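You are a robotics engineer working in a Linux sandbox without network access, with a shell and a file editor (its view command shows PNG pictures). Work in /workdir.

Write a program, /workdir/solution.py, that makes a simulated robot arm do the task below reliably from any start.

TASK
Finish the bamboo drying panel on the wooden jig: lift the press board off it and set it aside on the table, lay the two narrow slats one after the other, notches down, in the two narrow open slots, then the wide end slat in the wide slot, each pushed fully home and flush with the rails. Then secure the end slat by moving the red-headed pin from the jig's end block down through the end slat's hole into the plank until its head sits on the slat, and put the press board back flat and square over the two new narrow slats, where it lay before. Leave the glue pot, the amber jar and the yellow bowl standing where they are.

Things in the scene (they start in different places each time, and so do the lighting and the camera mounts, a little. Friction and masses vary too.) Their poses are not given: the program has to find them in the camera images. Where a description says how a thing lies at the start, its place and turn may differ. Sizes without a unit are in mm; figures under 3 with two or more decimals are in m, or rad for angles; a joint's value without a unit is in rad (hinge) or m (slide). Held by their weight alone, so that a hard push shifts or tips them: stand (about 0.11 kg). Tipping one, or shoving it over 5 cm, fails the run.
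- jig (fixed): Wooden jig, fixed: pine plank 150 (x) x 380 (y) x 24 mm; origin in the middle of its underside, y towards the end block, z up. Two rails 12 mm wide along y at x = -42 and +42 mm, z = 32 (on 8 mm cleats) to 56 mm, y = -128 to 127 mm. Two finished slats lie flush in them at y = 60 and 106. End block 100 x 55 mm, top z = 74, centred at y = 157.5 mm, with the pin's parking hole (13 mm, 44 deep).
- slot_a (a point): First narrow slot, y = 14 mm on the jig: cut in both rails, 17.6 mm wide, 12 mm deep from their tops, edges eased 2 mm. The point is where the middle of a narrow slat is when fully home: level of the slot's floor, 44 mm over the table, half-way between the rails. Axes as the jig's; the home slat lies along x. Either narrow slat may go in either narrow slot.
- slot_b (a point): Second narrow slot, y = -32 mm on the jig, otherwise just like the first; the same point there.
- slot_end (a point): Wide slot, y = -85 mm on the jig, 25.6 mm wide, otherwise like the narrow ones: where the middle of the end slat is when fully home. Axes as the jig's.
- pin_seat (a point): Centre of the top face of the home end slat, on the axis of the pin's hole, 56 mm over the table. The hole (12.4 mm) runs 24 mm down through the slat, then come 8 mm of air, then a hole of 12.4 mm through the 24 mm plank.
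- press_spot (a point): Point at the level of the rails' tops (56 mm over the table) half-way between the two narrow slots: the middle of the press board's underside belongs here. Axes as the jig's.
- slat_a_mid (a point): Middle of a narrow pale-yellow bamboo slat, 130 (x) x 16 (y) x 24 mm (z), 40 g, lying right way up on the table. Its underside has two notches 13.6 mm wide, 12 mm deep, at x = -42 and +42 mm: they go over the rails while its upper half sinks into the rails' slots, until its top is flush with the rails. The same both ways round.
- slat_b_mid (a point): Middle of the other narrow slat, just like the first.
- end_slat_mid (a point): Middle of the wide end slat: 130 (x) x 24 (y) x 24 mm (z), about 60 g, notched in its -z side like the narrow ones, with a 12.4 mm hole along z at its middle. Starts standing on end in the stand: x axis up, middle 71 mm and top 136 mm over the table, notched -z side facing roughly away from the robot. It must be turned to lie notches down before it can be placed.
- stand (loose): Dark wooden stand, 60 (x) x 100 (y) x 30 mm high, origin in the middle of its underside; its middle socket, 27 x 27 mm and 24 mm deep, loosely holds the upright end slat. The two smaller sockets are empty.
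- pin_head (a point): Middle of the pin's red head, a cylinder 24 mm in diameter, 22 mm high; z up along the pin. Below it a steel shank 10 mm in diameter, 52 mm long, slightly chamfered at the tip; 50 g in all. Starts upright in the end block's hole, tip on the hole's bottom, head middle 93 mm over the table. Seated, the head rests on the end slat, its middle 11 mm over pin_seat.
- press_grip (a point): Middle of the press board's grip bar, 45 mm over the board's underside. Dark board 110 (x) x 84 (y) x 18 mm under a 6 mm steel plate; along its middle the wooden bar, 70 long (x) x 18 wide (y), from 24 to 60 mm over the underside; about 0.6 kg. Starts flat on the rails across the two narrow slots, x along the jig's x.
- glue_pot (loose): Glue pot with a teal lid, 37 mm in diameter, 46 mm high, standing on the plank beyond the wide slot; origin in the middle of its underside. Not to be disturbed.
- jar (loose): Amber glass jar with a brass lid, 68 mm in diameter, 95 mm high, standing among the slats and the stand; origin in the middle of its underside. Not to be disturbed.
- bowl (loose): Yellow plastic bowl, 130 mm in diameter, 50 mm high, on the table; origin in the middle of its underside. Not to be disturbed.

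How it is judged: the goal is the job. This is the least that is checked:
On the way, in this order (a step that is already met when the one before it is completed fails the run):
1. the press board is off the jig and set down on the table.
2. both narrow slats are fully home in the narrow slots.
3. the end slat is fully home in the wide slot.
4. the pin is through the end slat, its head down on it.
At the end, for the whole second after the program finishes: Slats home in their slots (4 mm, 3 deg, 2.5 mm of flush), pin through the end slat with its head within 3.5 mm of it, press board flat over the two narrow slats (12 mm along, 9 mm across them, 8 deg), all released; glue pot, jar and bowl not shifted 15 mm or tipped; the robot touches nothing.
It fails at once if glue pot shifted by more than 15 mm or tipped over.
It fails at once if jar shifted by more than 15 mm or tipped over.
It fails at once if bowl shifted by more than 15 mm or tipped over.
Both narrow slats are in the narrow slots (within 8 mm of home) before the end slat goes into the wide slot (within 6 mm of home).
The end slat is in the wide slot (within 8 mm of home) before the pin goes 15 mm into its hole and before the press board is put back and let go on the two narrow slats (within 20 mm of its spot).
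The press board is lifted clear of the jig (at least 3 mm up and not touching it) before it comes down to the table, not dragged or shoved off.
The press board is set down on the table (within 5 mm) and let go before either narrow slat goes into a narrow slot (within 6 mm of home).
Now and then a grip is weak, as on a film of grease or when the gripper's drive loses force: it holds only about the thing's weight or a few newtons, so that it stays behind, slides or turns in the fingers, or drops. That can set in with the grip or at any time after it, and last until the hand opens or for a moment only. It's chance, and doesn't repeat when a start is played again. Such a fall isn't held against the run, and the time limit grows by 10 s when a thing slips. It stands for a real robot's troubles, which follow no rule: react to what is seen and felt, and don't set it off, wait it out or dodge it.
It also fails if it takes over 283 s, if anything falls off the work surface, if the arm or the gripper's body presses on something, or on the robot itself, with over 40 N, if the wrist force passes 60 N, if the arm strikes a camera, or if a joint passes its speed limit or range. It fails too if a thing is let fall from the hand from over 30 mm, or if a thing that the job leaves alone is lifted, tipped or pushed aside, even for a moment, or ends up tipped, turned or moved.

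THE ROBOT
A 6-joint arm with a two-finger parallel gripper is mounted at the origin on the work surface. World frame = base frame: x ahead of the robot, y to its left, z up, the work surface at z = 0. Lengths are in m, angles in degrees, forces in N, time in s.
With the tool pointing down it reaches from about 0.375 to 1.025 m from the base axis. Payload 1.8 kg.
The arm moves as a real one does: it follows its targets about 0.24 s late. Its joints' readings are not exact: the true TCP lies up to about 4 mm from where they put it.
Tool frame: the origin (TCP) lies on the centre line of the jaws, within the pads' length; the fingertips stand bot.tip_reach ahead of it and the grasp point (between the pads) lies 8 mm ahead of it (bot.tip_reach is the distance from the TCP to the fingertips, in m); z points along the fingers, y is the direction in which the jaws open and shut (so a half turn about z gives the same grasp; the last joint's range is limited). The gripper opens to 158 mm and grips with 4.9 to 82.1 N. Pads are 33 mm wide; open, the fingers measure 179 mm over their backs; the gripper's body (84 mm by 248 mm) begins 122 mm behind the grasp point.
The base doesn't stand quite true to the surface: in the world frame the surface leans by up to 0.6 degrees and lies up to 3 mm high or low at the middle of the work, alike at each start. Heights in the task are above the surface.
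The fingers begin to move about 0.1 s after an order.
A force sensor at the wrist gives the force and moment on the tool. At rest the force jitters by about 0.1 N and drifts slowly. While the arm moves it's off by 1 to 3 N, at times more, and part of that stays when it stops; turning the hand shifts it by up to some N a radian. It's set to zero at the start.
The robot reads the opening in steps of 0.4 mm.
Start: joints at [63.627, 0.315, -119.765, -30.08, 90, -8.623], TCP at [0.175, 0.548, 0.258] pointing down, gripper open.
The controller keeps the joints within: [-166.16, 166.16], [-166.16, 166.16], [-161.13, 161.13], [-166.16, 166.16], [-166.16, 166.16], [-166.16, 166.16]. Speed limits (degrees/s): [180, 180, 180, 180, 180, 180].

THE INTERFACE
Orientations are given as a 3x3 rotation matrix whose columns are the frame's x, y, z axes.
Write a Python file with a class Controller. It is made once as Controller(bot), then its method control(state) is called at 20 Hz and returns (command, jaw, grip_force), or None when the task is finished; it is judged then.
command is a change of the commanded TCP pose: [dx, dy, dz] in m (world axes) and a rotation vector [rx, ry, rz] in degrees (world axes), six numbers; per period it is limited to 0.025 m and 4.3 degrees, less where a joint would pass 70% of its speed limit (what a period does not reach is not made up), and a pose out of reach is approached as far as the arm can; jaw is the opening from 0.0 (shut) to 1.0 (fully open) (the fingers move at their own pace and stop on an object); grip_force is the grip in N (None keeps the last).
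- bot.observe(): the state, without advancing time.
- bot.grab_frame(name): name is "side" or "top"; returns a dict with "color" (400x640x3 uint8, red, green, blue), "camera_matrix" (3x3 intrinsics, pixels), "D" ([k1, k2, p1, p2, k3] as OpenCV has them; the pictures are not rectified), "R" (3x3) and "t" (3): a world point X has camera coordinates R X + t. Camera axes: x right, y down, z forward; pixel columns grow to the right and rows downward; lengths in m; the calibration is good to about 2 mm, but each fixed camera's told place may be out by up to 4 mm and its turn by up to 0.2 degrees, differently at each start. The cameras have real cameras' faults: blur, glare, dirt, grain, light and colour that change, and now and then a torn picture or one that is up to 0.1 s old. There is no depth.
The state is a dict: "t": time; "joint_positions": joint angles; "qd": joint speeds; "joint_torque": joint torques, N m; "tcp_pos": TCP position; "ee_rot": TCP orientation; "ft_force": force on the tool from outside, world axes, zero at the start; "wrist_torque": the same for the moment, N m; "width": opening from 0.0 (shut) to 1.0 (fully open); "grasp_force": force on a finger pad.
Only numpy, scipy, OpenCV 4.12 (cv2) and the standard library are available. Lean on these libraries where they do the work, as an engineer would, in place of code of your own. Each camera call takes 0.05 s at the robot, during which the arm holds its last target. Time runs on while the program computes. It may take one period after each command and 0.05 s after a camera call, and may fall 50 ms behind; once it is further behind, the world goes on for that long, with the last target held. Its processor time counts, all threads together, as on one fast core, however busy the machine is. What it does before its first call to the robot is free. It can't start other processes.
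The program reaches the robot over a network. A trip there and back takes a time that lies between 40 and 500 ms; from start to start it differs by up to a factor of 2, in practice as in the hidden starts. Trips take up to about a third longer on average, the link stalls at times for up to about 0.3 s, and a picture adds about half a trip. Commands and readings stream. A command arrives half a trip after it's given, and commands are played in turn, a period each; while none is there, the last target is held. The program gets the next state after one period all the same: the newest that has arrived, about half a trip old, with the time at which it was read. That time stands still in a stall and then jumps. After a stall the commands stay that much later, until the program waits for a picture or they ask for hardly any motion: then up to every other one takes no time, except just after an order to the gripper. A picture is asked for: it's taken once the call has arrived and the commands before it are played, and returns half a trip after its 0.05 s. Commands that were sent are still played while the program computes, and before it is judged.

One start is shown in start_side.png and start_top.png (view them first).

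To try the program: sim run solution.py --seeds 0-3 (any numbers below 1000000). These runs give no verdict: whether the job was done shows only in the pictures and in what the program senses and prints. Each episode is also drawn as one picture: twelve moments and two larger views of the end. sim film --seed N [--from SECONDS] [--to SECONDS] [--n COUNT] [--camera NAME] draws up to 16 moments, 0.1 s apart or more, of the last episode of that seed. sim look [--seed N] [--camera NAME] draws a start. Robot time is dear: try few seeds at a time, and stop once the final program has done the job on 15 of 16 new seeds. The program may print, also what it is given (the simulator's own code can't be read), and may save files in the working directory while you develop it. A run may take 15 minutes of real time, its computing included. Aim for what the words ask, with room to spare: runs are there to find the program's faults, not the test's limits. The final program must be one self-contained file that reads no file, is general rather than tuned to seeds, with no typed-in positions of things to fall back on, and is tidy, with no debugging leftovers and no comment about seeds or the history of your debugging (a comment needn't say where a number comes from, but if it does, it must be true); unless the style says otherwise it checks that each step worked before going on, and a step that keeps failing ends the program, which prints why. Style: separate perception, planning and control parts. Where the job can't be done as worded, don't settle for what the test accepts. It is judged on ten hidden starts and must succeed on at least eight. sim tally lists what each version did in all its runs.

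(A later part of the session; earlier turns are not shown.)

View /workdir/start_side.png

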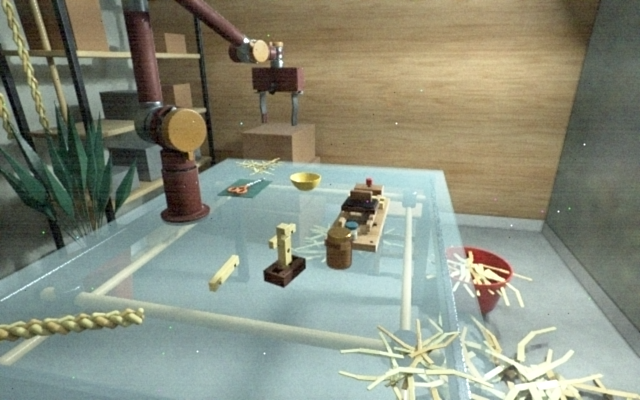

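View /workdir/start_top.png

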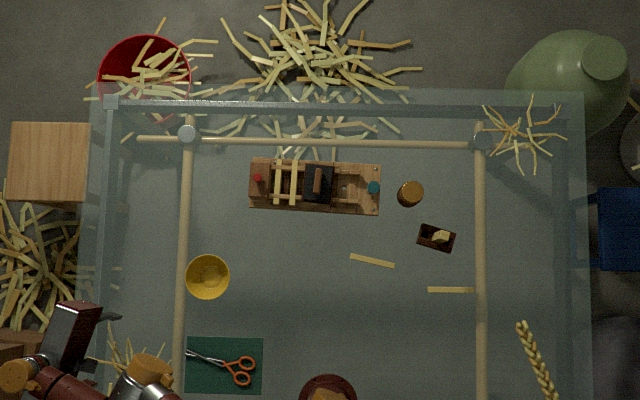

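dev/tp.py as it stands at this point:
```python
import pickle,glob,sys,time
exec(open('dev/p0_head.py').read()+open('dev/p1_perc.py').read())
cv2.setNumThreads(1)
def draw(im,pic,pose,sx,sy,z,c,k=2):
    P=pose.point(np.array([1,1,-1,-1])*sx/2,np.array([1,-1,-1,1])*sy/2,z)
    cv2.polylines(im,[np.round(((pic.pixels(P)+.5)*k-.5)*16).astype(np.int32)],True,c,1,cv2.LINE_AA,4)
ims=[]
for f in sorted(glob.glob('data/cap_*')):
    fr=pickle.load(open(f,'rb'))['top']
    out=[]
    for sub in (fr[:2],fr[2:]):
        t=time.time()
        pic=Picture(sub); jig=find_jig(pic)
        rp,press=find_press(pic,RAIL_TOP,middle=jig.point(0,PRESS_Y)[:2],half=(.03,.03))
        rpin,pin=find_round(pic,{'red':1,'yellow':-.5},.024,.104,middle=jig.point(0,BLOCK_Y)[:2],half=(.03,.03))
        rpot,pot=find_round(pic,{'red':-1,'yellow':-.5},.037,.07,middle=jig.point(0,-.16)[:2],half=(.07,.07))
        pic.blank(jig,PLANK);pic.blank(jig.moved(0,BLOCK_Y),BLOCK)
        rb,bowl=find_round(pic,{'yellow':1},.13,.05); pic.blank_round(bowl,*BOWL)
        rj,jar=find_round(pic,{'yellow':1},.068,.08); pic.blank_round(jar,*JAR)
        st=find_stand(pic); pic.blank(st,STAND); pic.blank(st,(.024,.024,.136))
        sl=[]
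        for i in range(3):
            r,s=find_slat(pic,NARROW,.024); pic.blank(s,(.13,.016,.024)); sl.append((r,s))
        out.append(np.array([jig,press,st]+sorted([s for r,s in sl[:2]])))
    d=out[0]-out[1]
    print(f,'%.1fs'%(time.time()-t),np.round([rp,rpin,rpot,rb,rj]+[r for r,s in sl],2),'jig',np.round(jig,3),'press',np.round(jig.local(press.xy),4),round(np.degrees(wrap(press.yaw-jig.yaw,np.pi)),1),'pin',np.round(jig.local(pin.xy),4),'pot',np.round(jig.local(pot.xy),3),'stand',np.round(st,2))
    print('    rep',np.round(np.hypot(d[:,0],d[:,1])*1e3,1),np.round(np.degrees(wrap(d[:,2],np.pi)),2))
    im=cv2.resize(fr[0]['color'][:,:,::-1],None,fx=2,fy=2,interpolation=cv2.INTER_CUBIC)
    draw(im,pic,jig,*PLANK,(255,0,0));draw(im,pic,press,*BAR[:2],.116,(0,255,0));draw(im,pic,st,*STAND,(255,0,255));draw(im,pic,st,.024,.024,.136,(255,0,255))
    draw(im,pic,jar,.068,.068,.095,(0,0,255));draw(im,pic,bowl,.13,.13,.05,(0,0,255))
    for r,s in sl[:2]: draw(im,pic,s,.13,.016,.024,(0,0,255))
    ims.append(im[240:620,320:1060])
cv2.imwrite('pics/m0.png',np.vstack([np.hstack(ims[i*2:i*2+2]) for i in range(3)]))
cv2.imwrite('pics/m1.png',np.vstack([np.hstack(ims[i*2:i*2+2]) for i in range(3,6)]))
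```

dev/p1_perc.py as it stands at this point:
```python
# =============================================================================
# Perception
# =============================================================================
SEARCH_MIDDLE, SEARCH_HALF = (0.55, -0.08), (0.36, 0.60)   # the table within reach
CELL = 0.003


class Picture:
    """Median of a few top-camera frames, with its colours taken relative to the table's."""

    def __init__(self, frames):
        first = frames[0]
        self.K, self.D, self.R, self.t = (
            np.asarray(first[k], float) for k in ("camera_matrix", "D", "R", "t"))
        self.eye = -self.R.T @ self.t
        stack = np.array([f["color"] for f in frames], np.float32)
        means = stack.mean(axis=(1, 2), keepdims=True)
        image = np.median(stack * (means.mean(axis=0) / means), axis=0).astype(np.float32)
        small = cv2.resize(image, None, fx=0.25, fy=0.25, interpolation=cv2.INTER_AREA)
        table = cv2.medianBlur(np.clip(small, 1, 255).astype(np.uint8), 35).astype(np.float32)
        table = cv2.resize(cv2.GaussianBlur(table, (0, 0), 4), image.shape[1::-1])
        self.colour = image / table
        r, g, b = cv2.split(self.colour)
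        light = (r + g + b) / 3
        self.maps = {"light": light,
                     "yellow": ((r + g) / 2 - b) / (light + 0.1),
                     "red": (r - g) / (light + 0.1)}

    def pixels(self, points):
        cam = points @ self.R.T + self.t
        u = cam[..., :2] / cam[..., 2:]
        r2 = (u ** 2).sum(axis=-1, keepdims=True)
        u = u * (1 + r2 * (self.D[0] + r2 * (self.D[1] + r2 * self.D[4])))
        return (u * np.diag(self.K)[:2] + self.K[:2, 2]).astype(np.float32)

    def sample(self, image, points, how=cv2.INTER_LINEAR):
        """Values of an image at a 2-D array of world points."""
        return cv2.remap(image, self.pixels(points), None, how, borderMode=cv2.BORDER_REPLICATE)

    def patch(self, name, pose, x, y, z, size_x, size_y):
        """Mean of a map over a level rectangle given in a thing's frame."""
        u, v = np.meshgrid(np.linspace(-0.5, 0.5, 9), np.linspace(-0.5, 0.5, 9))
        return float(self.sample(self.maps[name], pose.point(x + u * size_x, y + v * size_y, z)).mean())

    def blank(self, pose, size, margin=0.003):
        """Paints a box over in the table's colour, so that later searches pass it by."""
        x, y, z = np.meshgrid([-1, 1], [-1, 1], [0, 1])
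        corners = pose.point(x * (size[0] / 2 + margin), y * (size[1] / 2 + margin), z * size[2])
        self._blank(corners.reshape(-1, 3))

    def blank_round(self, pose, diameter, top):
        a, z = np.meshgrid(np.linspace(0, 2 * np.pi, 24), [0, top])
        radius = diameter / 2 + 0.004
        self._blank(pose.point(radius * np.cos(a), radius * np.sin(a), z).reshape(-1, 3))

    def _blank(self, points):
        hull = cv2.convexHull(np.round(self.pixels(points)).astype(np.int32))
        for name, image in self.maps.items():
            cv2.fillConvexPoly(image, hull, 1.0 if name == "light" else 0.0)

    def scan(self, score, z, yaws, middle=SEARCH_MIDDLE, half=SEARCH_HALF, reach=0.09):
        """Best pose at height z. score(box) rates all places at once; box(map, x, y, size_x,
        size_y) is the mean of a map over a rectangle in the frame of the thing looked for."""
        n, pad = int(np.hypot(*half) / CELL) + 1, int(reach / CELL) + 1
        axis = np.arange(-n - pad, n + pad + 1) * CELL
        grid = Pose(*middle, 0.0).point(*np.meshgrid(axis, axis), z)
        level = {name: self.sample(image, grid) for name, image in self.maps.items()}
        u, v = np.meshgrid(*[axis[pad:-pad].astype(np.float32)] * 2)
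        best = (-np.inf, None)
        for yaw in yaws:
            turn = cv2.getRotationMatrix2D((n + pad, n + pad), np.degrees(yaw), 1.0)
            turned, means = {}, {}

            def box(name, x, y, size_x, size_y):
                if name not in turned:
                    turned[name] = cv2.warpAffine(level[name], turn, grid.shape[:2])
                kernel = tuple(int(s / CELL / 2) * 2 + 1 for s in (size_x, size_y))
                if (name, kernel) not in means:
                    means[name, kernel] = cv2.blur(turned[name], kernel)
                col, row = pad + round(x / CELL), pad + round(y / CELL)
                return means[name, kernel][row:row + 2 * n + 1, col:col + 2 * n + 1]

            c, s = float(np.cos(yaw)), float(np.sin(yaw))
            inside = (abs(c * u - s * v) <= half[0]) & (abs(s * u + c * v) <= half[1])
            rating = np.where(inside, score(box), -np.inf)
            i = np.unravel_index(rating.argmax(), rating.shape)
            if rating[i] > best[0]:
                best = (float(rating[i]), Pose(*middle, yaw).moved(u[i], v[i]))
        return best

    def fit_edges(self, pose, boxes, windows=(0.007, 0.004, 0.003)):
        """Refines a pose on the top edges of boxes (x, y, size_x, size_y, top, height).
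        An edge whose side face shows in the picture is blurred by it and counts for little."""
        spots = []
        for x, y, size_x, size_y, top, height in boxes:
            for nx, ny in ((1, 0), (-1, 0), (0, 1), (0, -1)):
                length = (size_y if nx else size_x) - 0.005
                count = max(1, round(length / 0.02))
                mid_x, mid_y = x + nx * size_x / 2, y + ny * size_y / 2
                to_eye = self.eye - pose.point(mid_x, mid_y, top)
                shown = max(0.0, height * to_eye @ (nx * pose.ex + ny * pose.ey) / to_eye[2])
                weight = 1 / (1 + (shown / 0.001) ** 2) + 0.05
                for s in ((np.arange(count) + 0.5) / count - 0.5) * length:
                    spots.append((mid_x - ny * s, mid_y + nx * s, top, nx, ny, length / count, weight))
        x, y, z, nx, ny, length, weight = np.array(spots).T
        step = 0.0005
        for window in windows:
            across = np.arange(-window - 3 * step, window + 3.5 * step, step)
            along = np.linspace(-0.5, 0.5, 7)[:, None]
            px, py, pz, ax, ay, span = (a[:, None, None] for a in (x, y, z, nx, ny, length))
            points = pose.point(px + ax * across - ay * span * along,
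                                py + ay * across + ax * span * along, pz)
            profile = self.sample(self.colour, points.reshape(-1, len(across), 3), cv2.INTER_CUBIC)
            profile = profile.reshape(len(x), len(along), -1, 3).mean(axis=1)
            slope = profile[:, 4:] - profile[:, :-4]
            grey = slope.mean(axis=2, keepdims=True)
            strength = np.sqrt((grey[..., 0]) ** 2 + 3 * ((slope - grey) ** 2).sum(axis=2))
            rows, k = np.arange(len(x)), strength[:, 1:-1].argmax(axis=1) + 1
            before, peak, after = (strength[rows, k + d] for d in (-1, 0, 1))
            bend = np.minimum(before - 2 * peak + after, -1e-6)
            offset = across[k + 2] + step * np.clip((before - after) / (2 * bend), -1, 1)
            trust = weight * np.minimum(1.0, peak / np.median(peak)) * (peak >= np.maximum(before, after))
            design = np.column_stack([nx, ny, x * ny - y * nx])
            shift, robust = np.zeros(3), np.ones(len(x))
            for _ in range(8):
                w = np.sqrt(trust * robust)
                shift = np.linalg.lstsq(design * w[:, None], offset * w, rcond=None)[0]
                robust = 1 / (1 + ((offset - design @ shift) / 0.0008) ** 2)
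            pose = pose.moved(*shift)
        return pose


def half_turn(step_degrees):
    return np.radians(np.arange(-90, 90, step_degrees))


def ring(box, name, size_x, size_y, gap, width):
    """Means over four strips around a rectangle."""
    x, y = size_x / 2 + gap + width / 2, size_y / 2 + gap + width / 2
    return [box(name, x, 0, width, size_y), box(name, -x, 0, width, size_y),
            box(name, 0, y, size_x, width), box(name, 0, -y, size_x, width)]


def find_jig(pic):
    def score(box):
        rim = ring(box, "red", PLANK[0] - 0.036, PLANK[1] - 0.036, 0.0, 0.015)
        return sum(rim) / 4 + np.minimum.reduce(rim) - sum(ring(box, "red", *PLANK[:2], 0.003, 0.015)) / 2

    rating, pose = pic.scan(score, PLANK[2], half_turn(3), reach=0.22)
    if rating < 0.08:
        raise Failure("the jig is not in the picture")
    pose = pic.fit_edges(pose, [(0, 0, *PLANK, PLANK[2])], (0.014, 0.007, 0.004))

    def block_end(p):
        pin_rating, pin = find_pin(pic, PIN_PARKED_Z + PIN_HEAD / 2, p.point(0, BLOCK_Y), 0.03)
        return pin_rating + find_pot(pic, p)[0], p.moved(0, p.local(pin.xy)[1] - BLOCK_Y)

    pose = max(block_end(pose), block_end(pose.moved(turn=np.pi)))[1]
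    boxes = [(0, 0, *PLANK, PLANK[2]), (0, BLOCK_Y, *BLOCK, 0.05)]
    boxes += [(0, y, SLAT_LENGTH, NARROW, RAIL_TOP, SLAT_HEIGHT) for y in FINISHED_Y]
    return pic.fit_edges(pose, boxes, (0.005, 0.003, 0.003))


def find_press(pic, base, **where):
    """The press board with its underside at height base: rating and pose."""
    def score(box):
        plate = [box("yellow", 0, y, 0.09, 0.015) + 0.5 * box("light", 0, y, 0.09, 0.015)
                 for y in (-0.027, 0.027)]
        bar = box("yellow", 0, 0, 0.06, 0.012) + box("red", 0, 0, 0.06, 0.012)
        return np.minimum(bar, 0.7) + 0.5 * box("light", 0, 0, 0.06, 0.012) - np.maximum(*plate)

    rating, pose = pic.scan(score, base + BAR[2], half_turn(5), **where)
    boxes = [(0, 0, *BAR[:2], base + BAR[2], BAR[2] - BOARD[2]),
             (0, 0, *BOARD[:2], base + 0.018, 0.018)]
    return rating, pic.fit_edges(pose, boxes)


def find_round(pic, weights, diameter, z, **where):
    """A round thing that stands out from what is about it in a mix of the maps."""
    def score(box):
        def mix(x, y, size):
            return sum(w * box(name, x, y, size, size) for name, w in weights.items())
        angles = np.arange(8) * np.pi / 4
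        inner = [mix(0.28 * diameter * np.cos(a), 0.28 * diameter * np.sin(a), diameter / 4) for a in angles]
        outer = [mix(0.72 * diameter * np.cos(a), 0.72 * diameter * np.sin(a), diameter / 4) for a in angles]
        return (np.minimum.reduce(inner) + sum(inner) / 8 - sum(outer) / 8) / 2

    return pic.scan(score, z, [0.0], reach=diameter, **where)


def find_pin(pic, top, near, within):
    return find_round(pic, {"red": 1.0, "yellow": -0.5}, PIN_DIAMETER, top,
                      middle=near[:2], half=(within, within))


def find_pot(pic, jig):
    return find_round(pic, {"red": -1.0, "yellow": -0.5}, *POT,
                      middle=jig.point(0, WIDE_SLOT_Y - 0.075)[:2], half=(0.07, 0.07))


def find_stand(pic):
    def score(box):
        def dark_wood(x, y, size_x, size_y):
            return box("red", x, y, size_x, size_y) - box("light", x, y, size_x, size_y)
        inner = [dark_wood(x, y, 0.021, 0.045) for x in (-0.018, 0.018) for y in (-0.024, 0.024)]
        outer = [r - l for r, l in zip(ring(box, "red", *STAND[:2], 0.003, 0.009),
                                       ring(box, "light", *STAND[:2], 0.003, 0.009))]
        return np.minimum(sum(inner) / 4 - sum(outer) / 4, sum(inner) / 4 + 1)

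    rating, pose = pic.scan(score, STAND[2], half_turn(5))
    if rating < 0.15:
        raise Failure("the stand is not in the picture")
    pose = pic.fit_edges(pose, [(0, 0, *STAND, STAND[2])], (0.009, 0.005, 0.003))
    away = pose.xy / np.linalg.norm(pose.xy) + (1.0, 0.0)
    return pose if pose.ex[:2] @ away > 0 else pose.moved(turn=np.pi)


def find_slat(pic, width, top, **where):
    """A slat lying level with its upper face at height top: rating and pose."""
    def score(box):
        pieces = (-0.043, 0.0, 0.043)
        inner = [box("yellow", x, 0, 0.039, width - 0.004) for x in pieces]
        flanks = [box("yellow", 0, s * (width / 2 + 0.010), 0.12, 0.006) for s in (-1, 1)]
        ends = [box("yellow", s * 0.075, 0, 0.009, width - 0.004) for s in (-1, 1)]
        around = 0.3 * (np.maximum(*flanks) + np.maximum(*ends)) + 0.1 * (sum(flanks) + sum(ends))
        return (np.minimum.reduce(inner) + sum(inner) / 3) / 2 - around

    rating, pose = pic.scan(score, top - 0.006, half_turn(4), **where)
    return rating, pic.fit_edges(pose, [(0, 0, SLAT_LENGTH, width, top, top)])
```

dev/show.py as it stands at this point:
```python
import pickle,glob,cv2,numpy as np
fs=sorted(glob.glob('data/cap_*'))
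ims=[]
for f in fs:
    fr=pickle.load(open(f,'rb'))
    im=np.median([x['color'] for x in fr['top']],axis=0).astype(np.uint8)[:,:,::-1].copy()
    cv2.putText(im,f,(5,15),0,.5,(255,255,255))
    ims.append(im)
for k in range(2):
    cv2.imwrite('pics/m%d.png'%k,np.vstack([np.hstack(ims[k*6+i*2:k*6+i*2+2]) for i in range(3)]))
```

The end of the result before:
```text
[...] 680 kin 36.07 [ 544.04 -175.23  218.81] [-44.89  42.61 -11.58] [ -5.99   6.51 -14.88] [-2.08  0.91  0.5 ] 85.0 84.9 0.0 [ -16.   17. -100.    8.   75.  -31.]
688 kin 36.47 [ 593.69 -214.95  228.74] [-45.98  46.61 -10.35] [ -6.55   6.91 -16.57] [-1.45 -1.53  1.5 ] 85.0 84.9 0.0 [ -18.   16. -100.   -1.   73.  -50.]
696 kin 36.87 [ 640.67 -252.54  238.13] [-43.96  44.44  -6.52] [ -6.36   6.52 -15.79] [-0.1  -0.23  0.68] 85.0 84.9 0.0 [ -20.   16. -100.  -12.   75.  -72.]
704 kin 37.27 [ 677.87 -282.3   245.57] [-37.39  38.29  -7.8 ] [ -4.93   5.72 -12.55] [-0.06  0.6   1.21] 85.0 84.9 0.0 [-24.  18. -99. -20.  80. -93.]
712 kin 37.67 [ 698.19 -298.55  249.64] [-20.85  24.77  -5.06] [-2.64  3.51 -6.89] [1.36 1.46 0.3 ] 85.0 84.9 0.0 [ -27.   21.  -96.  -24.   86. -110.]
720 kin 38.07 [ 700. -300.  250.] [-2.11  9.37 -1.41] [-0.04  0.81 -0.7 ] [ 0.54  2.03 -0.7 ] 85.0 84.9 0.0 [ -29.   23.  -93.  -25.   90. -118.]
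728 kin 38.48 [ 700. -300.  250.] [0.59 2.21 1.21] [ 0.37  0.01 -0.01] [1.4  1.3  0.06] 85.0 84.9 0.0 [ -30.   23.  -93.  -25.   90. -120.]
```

```bash
cd /workdir; cat > dev/kin.py <<'E'
import pickle,numpy as np,cv2,itertools
from scipy.spatial.transform import Rotation as Ro
from scipy.optimize import least_squares
np.set_printoptions(suppress=True,precision=4,linewidth=200)
L,P=pickle.load(open('data/ex.pkl','rb'))
L=L[::6]
Q=np.radians([l['joint_positions'] for l in L]);X=np.array([l['tcp_pos'] for l in L]);R=np.array([l['ee_rot'] for l in L])
r=lambda a,v:Ro.from_euler(a,v).as_matrix()
best=[]
for s5,o5,s6,o6 in itertools.product((1,-1),range(4),(1,-1),range(4)):
    M=r('z',Q[:,0])@r('y',Q[:,1]-Q[:,2]+Q[:,3])@r('z',s5*Q[:,4]+o5*np.pi/2)@r('y',np.pi/2)@r('z',s6*Q[:,5]+o6*np.pi/2)
    best.append((abs(M-R).max(),s5,o5,s6,o6))
print(sorted(best)[:2])
A=r('z',Q[:,0]);B=A@r('y',Q[:,1]);C=A@r('y',Q[:,1]-Q[:,2]);D=A@r('y',Q[:,1]-Q[:,2]+Q[:,3])
G=np.stack([A[:,:,2],B[:,:,2],C[:,:,2],A[:,:,1],D[:,:,2],R[:,:,2]],-1).reshape(-1,6)
p=np.linalg.lstsq(G,X.ravel(),rcond=None)[0];print(p,abs(G@p-X.ravel()).max())
a=P[0]['color'][120:240,300:440];b=P[4]['color'][60:240,300:510]
cv2.imwrite('pics/z1.png',np.hstack([cv2.resize(a,None,fx=6,fy=6,interpolation=2),cv2.resize(b,None,fx=4,fy=4,interpolation=2)])[:,:,::-1])
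E
python3 dev/kin.py
```

View /workdir/pics/z1.png

```text
[(np.float64(7.233796894823286e-16), 1, 3, 1, 2), (np.float64(1.0617192307362464), -1, 1, 1, 2)]
[0.3041 0.4517 0.423  0.0862 0.2    0.2863] 6.661338147750939e-16
```

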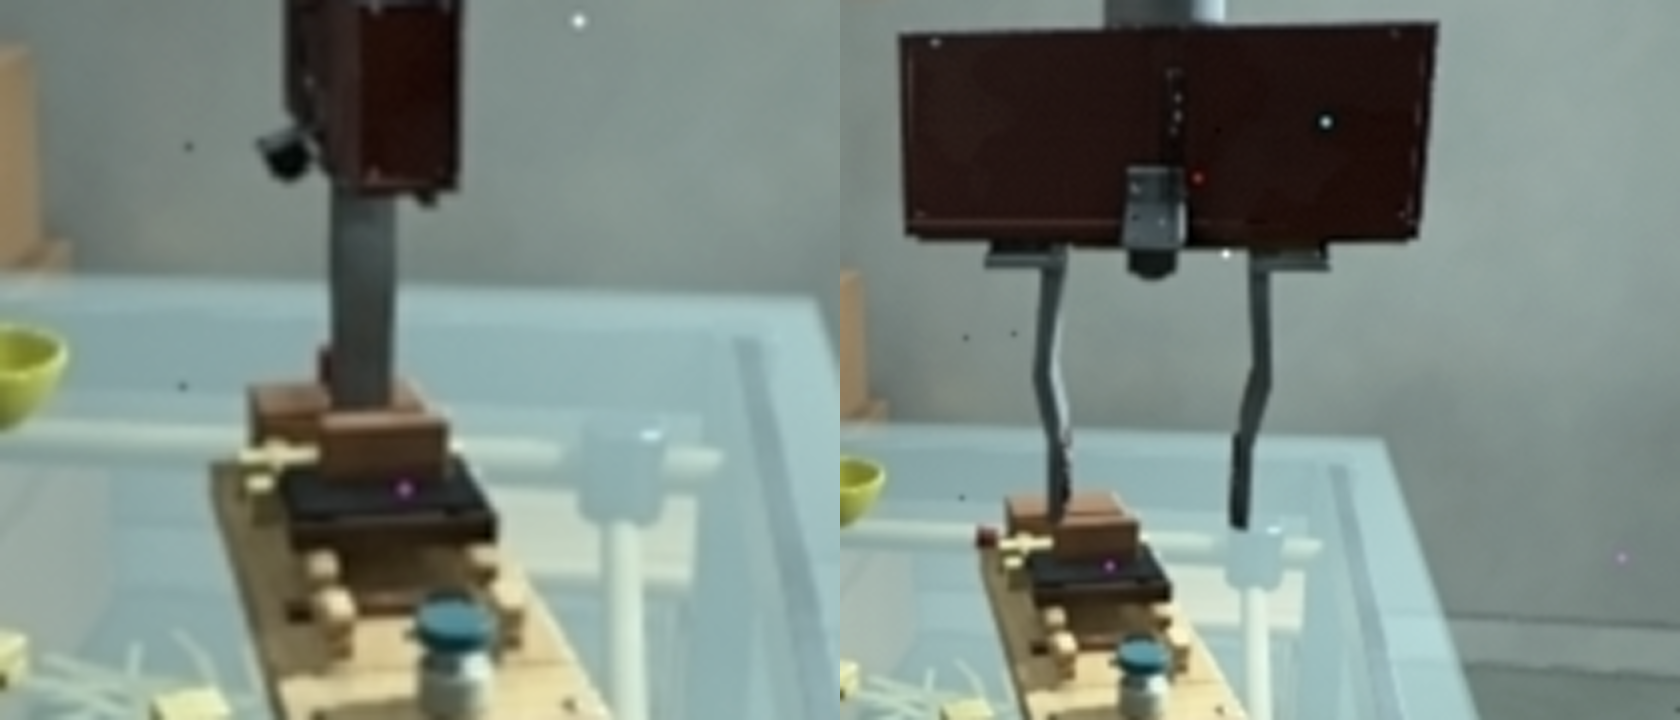

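```bash
cd /workdir; mkdir -p data/look; for s in $(seq 100 147); do f=$(sim look --seed $s --camera top | awk '{print $2}'); mv $f data/look/$s.png; done
python3 - <<'E'
s=open('dev/p1_perc.py').read()
a=s.index("def find_slat(")
s=s[:a]+'''def find_slat(pic, width, top, **where):
    """A slat lying level with its upper face at height top: rating and pose."""
    def score(box):
        inner = [box("yellow", x, 0, 0.021, 0.009) for x in (-0.051, -0.03, -0.009, 0.009, 0.03, 0.051)]
        flanks = [box("yellow", 0, s * (width / 2 + 0.010), 0.12, 0.009) for s in (-1, 1)]
        ends = [box("yellow", s * 0.075, 0, 0.009, 0.021) for s in (-1, 1)]
        around = 0.3 * (np.maximum(*flanks) + np.maximum(*ends)) + 0.1 * (sum(flanks) + sum(ends))
        return (np.minimum.reduce(inner) + sum(inner) / 6) / 2 - around

    pose = pic.scan(score, top - 0.006, half_turn(4), **where)[1]
    pose = pic.fit_edges(pose, [(0, 0, SLAT_LENGTH, width, top, top)])
    return slat_rating(pic, pose, width, top), pose


def slat_rating(pic, pose, width, top):
    """How evenly a slat's whole upper face is yellower than what lies along it and past its ends."""
    x = np.linspace(-0.058, 0.058, 21)
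    y = np.array([-1, 0, 1]) * (width / 2 - 0.003)
    side = np.array([-1, 1]) * (width / 2 + 0.012)

    def yellow(u, v):
        return pic.sample(pic.maps["yellow"], pose.point(*np.meshgrid(u, v), top))

    face = np.percentile(yellow(x, y), 20)
    beside = np.percentile(yellow(x, side), 60)
    beyond = yellow([-0.077, 0.077], y).mean()
    return float(face - 0.6 * beside - 0.4 * beyond)


'''
open('dev/p1_perc.py','w').write(s)
E
cat > dev/tp2.py <<'E'
import pickle,glob,sys,time
exec(open('dev/p0_head.py').read()+open('dev/p1_perc.py').read())
cv2.setNumThreads(1)
from multiprocessing import Pool
def draw(im,pic,pose,sx,sy,z,c,k=1):
    P=pose.point(np.array([1,1,-1,-1])*sx/2,np.array([1,-1,-1,1])*sy/2,z)
    cv2.polylines(im,[np.round(((pic.pixels(P)+.5)*k-.5)*16).astype(np.int32)],True,c,1,cv2.LINE_AA,4)
F=pickle.load(open('data/cap_0_1122.pkl','rb'))['top'][0]
def go(f):
    fr=pickle.load(open(f,'rb'))['top'][:3] if f.endswith('pkl') else [dict(F,color=cv2.imread(f)[:,:,::-1])]
    pic=Picture(fr); jig=find_jig(pic)
    rp,press=find_press(pic,RAIL_TOP,middle=jig.point(0,PRESS_Y)[:2],half=(.03,.03))
    pic.blank(jig,PLANK);pic.blank(jig.moved(0,BLOCK_Y),BLOCK)
    rb,bowl=find_round(pic,{'yellow':1},.13,.05); pic.blank_round(bowl,*BOWL)
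    rj,jar=find_round(pic,{'yellow':1},.068,.08); pic.blank_round(jar,*JAR)
    st=find_stand(pic); pic.blank(st,STAND); pic.blank(st,(.024,.024,.136))
    sl=[]
    for i in range(4):
        r,s=find_slat(pic,NARROW,.024); pic.blank(s,(.13,.016,.024)); sl.append((r,s))
    print(f[-10:],np.round([rp,rb,rj]+[r for r,s in sl],2),'jig',np.round(jig,2),np.round(jig.local(press.xy),3),'stand',np.round(st,2),np.round([s.xy for r,s in sl[:3]],2).ravel())
    im=fr[0]['color'][:,:,::-1].copy()
    draw(im,pic,jig,*PLANK,(255,0,0));draw(im,pic,press,*BAR[:2],.116,(0,255,0));draw(im,pic,st,*STAND,(255,0,255))
    draw(im,pic,jar,.068,.068,.095,(0,0,255));draw(im,pic,bowl,.13,.13,.05,(0,0,255))
    for i,(r,s) in enumerate(sl): draw(im,pic,s,.13,.016,.024,(0,0,255) if i<2 else (255,255,0))
    return im[90:330,150:570]
ims=Pool(4).map(go,sorted(glob.glob('data/look/*'))+sorted(glob.glob('data/cap_*')))
for k in range(3): cv2.imwrite('pics/m%d.png'%k,np.vstack([np.hstack(ims[k*20+i*4:k*20+i*4+4]) for i in range(5)]))
E
python3 dev/tp2.py | sort
```

View /workdir/pics/m0.png

```text
0_1122.pkl [0.83 0.72 0.56 0.29 0.29 0.07 0.12] jig [0.64 0.07 0.27] [-0.003 -0.01 ] stand [ 0.61 -0.33  0.42] [ 0.44 -0.1   0.54 -0.18  0.78 -0.5 ]
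0_6055.pkl [1.   0.74 0.63 0.3  0.3  0.05 0.04] jig [ 0.62  0.07 -0.21] [-0.001 -0.012] stand [ 0.6  -0.25 -0.47] [ 0.48 -0.17  0.53 -0.38  0.78 -0.51]
1_1121.pkl [ 0.85  0.7   0.57  0.3   0.3   0.18 -0.02] jig [ 0.49  0.18 -0.29] [ 0.002 -0.006] stand [ 0.53 -0.29 -0.51] [ 0.52 -0.13  0.37 -0.27  0.2  -0.55]
1_6137.pkl [ 0.74  0.47  0.38  0.23  0.25 -0.01  0.05] jig [ 0.45  0.04 -0.28] [-0.003 -0.006] stand [ 0.57 -0.2  -0.34] [ 0.31 -0.28  0.39 -0.41  0.78 -0.51]
2_2156.pkl [1.05 0.82 0.65 0.35 0.33 0.07 0.18] jig [ 0.59  0.04 -0.25] [-0.    -0.007] stand [ 0.62 -0.35 -0.01] [ 0.47 -0.34  0.38 -0.24  0.79 -0.5 ]
3_2153.pkl [0.83 0.76 0.66 0.33 0.35 0.   0.11] jig [0.47 0.18 0.05] [-0.004 -0.011] stand [ 0.58 -0.34 -0.01] [ 0.42 -0.19  0.5  -0.46  0.79 -0.51]
4_2154.pkl [ 0.92  0.7   0.56  0.27  0.31 -0.01  0.1 ] jig [ 0.59  0.07 -0.13] [-0.004 -0.011] stand [ 0.54 -0.27  0.22] [ 0.46 -0.14  0.39 -0.4   0.78 -0.51]
5_2152.pkl [0.79 0.79 0.69 0.34 0.31 0.01 0.11] jig [ 0.53  0.23 -0.25] [ 0.001 -0.011] stand [ 0.7  -0.16 -0.03] [ 0.54 -0.32  0.34 -0.28  0.78 -0.51]
6_4068.pkl [0.99 0.79 0.66 0.37 0.32 0.21 0.06] jig [ 0.68 -0.   -0.07] [ 0.003 -0.008] stand [ 0.48 -0.3  -0.29] [ 0.61 -0.31  0.32 -0.38  0.19 -0.56]
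7_4071.pkl [0.9  0.75 0.62 0.32 0.32 0.21 0.11] jig [ 0.49  0.15 -0.16] [-0.002 -0.006] stand [ 0.48 -0.28 -0.37] [ 0.43 -0.13  0.56 -0.44  0.19 -0.56]
8_4174.pkl [0.95 0.81 0.7  0.34 0.34 0.18 0.1 ] jig [0.57 0.09 0.17] [ 0.002 -0.01 ] stand [ 0.51 -0.5  -0.66] [ 0.58 -0.23  0.43 -0.19  0.19 -0.56]
9_4178.pkl [0.91 0.62 0.53 0.27 0.24 0.03 0.11] jig [0.66 0.06 0.16] [ 0.    -0.006] stand [ 0.61 -0.36  0.06] [ 0.49 -0.23  0.45 -0.42  0.78 -0.5 ]
ok/100.png [0.74 0.79 0.7  0.38 0.38 0.18 0.11] jig [ 0.5   0.25 -0.27] [ 0.003 -0.01 ] stand [ 0.61 -0.35 -0.07] [ 0.41 -0.16  0.42 -0.28  0.19 -0.55]
ok/101.png [1.01 0.64 0.6  0.31 0.32 0.03 0.15] jig [0.56 0.15 0.03] [-0.003 -0.007] stand [ 0.61 -0.25  0.53] [ 0.45 -0.12  0.41 -0.27  0.8  -0.57]
ok/102.png [0.93 0.67 0.59 0.33 0.33 0.2  0.02] jig [ 0.54  0.16 -0.12] [ 0.001 -0.01 ] stand [ 0.63 -0.28 -0.25] [ 0.53 -0.16  0.53 -0.3   0.19 -0.54]
ok/103.png [0.78 0.76 0.6  0.32 0.3  0.19 0.13] jig [0.64 0.14 0.11] [ 0.011 -0.012] stand [ 0.54 -0.3  -0.4 ] [ 0.63 -0.29  0.42 -0.18  0.74  0.03]
ok/104.png [0.9  0.76 0.69 0.34 0.3  0.16 0.19] jig [ 0.58  0.17 -0.25] [-0.003 -0.01 ] stand [ 0.64 -0.27 -0.03] [ 0.5  -0.24  0.38 -0.35  0.8  -0.53]
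ok/105.png [0.91 0.63 0.58 0.3  0.3  0.06 0.02] jig [ 0.55  0.06 -0.03] [-0.002 -0.014] stand [ 0.57 -0.43 -0.24] [ 0.64 -0.25  0.49 -0.42  0.78 -0.56]
ok/106.png [0.89 0.83 0.73 0.34 0.33 0.13 0.01] jig [ 0.57  0.08 -0.01] [ 0.002 -0.012] stand [ 0.53 -0.2  -0.14] [ 0.42 -0.34  0.6  -0.28  0.19 -0.57]
ok/107.png [0.96 0.76 0.68 0.31 0.28 0.15 0.04] jig [0.65 0.13 0.13] [-0.002 -0.013] stand [ 0.59 -0.26 -0.07] [ 0.5  -0.25  0.59 -0.37  0.2  -0.53]
ok/108.png [0.93 0.58 0.63 0.33 0.29 0.06 0.13] jig [ 0.49  0.09 -0.14] [-0.003 -0.016] stand [ 0.6  -0.22  0.17] [ 0.48 -0.49  0.32 -0.35  0.75 -0.54]
ok/109.png [0.25 0.74 0.25 0.3  0.31 0.08 0.14] jig [ 0.47 -0.02 -0.04] [0.012 0.023] stand [0.51 0.36 1.53] [ 0.64 -0.26  0.4  -0.35  0.55  0.25]
ok/110.png [0.83 0.68 0.62 0.33 0.33 0.01 0.14] jig [ 0.6   0.21 -0.01] [-0.003 -0.008] stand [ 0.55 -0.4  -0.04] [ 0.47 -0.24  0.37 -0.3   0.78 -0.53]
ok/111.png [ 0.98  0.82  0.7   0.32  0.31  0.14 -0.08] jig [0.57 0.04 0.05] [ 0.007 -0.012] stand [ 0.62 -0.29  0.17] [ 0.46 -0.24  0.37 -0.19  0.78 -0.5 ]
ok/112.png [0.89 0.7  0.64 0.32 0.3  0.04 0.18] jig [ 0.56  0.17 -0.32] [-0.005 -0.01 ] stand [ 0.56 -0.41 -0.45] [ 0.48 -0.17  0.38 -0.3   0.81 -0.55]
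ok/113.png [0.27 0.74 0.6  0.31 0.31 0.14 0.19] jig [ 0.89  0.51 -0.87] [-0.01   0.037] stand [ 0.55 -0.42 -0.93] [ 0.37 -0.28  0.61 -0.22  0.49  0.08]
ok/114.png [ 0.92  0.88  0.75  0.31  0.33 -0.01  0.17] jig [0.61 0.07 0.14] [ 0.006 -0.012] stand [ 0.54 -0.35 -0.37] [ 0.43 -0.16  0.53 -0.48  0.67  0.22]
ok/115.png [0.91 0.51 0.58 0.29 0.28 0.13 0.04] jig [0.56 0.17 0.19] [-0.006 -0.015] stand [ 0.65 -0.36 -0.16] [ 0.33 -0.33  0.71 -0.14  0.2  -0.57]
ok/116.png [0.54 0.49 0.44 0.27 0.24 0.01 0.02] jig [0.53 0.22 0.28] [-0.003 -0.011] stand [ 0.54 -0.15 -0.56] [ 0.53 -0.5   0.45 -0.39  0.82 -0.51]
ok/117.png [0.43 0.87 0.66 0.32 0.12 0.17 0.01] jig [ 0.53 -0.09  3.06] [-0.01  -0.038] stand [0.58 0.23 1.45] [ 0.3  -0.35  0.53  0.19  0.58  0.3 ]
ok/118.png [ 0.89  0.54  0.54  0.31  0.3   0.15 -0.01] jig [ 0.5   0.07 -0.16] [-0.002 -0.013] stand [ 0.62 -0.31 -0.1 ] [ 0.5  -0.29  0.34 -0.31  0.2  -0.59]
ok/119.png [0.93 0.68 0.61 0.31 0.31 0.09 0.02] jig [ 0.52  0.12 -0.23] [-0.    -0.015] stand [ 0.53 -0.39  0.39] [ 0.34 -0.33  0.67 -0.2   0.8  -0.57]
ok/120.png [0.95 0.74 0.55 0.33 0.22 0.1  0.13] jig [0.58 0.05 0.08] [-0.001 -0.01 ] stand [ 0.55 -0.27 -0.45] [ 0.49 -0.39  0.42 -0.22  0.78 -0.5 ]
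ok/121.png [0.99 0.78 0.71 0.34 0.33 0.11 0.13] jig [0.47 0.24 0.04] [ 0.    -0.008] stand [ 0.52 -0.44 -0.22] [ 0.32 -0.31  0.54 -0.24  0.77 -0.5 ]
ok/122.png [0.94 0.7  0.66 0.33 0.33 0.18 0.17] jig [ 0.69 -0.   -0.17] [ 0.001 -0.009] stand [ 0.67 -0.31  0.18] [ 0.51 -0.26  0.54 -0.48  0.21 -0.56]
ok/123.png [ 0.53  0.8   0.66  0.32  0.21 -0.    0.18] jig [ 0.48 -0.01 -0.21] [-0.004 -0.007] stand [ 0.58 -0.32 -0.88] [ 0.38 -0.27  0.19 -0.54  0.77 -0.49]
ok/124.png [0.9  0.71 0.64 0.32 0.31 0.09 0.08] jig [0.52 0.13 0.14] [-0.001 -0.006] stand [ 0.64 -0.33 -0.5 ] [ 0.46 -0.14  0.49 -0.47  0.8  -0.57]
ok/125.png [ 0.64  0.34  0.5   0.3   0.27  0.14 -0.  ] jig [ 0.52  0.16 -0.19] [-0.005 -0.009] stand [ 0.49 -0.28 -0.1 ] [ 0.35 -0.29  0.41 -0.4   0.2  -0.57]
ok/126.png [0.96 0.65 0.59 0.3  0.29 0.15 0.06] jig [0.65 0.18 0.28] [-0.006 -0.012] stand [ 0.59 -0.21 -0.47] [ 0.57 -0.39  0.48 -0.41  0.21 -0.55]
ok/127.png [0.88 0.66 0.61 0.32 0.31 0.01 0.11] jig [0.59 0.05 0.22] [-0.003 -0.009] stand [ 0.54 -0.36 -0.06] [ 0.27 -0.31  0.41 -0.13  0.76 -0.5 ]
ok/128.png [1.01 0.75 0.61 0.34 0.24 0.17 0.05] jig [ 0.65  0.18 -0.07] [-0.007 -0.01 ] stand [ 0.56 -0.18 -0.36] [ 0.36 -0.25  0.41 -0.43  0.21 -0.54]
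ok/129.png [1.05 0.65 0.6  0.3  0.32 0.11 0.13] jig [0.56 0.14 0.24] [ 0.001 -0.006] stand [ 0.52 -0.48 -0.25] [ 0.36 -0.27  0.42 -0.23  0.78 -0.53]
ok/130.png [0.91 0.74 0.62 0.34 0.31 0.02 0.09] jig [ 0.53  0.13 -0.09] [ 0.001 -0.009] stand [ 0.46 -0.4  -0.78] [ 0.29 -0.31  0.48 -0.16  0.75 -0.49]
ok/131.png [0.93 0.8  0.69 0.35 0.35 0.08 0.16] jig [ 0.62 -0.   -0.24] [-0.005 -0.005] stand [ 0.53 -0.28 -0.42] [ 0.36 -0.3   0.47 -0.48  0.8  -0.54]
ok/132.png [0.94 0.7  0.62 0.32 0.3  0.07 0.1 ] jig [0.62 0.03 0.23] [ 0.002 -0.009] stand [ 0.48 -0.43 -0.14] [ 0.55 -0.32  0.35 -0.28  0.77 -0.51]
ok/133.png [1.   0.75 0.68 0.32 0.31 0.   0.13] jig [0.5  0.06 0.04] [ 0.   -0.01] stand [ 0.47 -0.26 -0.19] [ 0.63 -0.31  0.37 -0.39  0.75 -0.52]
ok/134.png [0.52 0.76 0.63 0.31 0.21 0.05 0.13] jig [ 0.68 -0.06  3.28] [-0.026 -0.024] stand [0.66 0.23 1.74] [ 0.51 -0.24  0.54 -0.41  0.62  0.19]
ok/135.png [ 0.47  0.84  0.63  0.28  0.3  -0.18  0.12] jig [ 0.58 -0.08  0.29] [ 0.031 -0.004] stand [ 0.48 -0.48 -0.02] [ 0.51 -0.24  0.33 -0.27  0.52  0.11]
ok/136.png [1.   0.74 0.64 0.33 0.26 0.21 0.08] jig [ 0.67  0.15 -0.09] [-0.    -0.013] stand [ 0.6  -0.16  0.07] [ 0.32 -0.32  0.49 -0.39  0.2  -0.56]
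ok/137.png [0.9  0.78 0.67 0.32 0.32 0.18 0.09] jig [0.59 0.18 0.07] [-0.002 -0.01 ] stand [ 0.47 -0.46 -0.15] [ 0.45 -0.32  0.58 -0.34  0.21 -0.57]
ok/138.png [1.02 0.77 0.61 0.31 0.3  0.15 0.07] jig [0.61 0.07 0.26] [ 0.001 -0.008] stand [ 0.48 -0.17  0.08] [ 0.42 -0.05  0.44 -0.35  0.19 -0.54]
ok/139.png [0.94 0.75 0.65 0.32 0.28 0.01 0.1 ] jig [ 0.59  0.08 -0.3 ] [ 0.002 -0.014] stand [ 0.47 -0.41  0.2 ] [ 0.37 -0.21  0.52 -0.19  0.77 -0.51]
ok/140.png [0.76 0.78 0.67 0.32 0.31 0.09 0.12] jig [ 0.49  0.26 -0.19] [-0.001 -0.014] stand [ 0.61 -0.12  0.21] [ 0.47 -0.25  0.36 -0.3   0.78 -0.49]
ok/141.png [0.92 0.74 0.61 0.35 0.33 0.1  0.11] jig [ 0.62  0.06 -0.21] [-0.002 -0.009] stand [ 0.6  -0.3  -0.31] [ 0.43 -0.2   0.4  -0.46  0.72 -0.62]
ok/142.png [1.01 0.79 0.66 0.34 0.32 0.23 0.15] jig [0.5  0.02 0.2 ] [ 0.012 -0.008] stand [ 0.56 -0.46  0.02] [ 0.61 -0.22  0.43 -0.31  0.61 -0.09]
ok/143.png [ 0.9   0.75  0.61  0.33  0.31 -0.01  0.11] jig [0.65 0.09 0.05] [ 0.007 -0.01 ] stand [ 0.56 -0.32  0.28] [ 0.39 -0.25  0.49 -0.47  0.73 -0.03]
ok/144.png [0.76 0.83 0.69 0.33 0.32 0.08 0.09] jig [ 0.56  0.09 -0.25] [-0.003 -0.016] stand [ 0.57 -0.37  0.07] [ 0.65 -0.27  0.39 -0.13  0.76 -0.49]
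ok/145.png [0.97 0.65 0.59 0.32 0.29 0.01 0.1 ] jig [ 0.46 -0.01 -0.18] [ 0.003 -0.009] stand [ 0.5  -0.35  0.42] [ 0.39 -0.28  0.59 -0.3   0.77 -0.51]
ok/146.png [0.92 0.74 0.56 0.31 0.28 0.01 0.09] jig [ 0.49  0.12 -0.12] [ 0.003 -0.015] stand [ 0.64 -0.25 -0.5 ] [ 0.4  -0.22  0.35 -0.39  0.77 -0.49]
ok/147.png [0.98 0.8  0.67 0.31 0.3  0.09 0.07] jig [0.52 0.13 0.02] [ 0.001 -0.011] stand [ 0.51 -0.48 -0.06] [ 0.4  -0.24  0.33 -0.32  0.77 -0.52]
```

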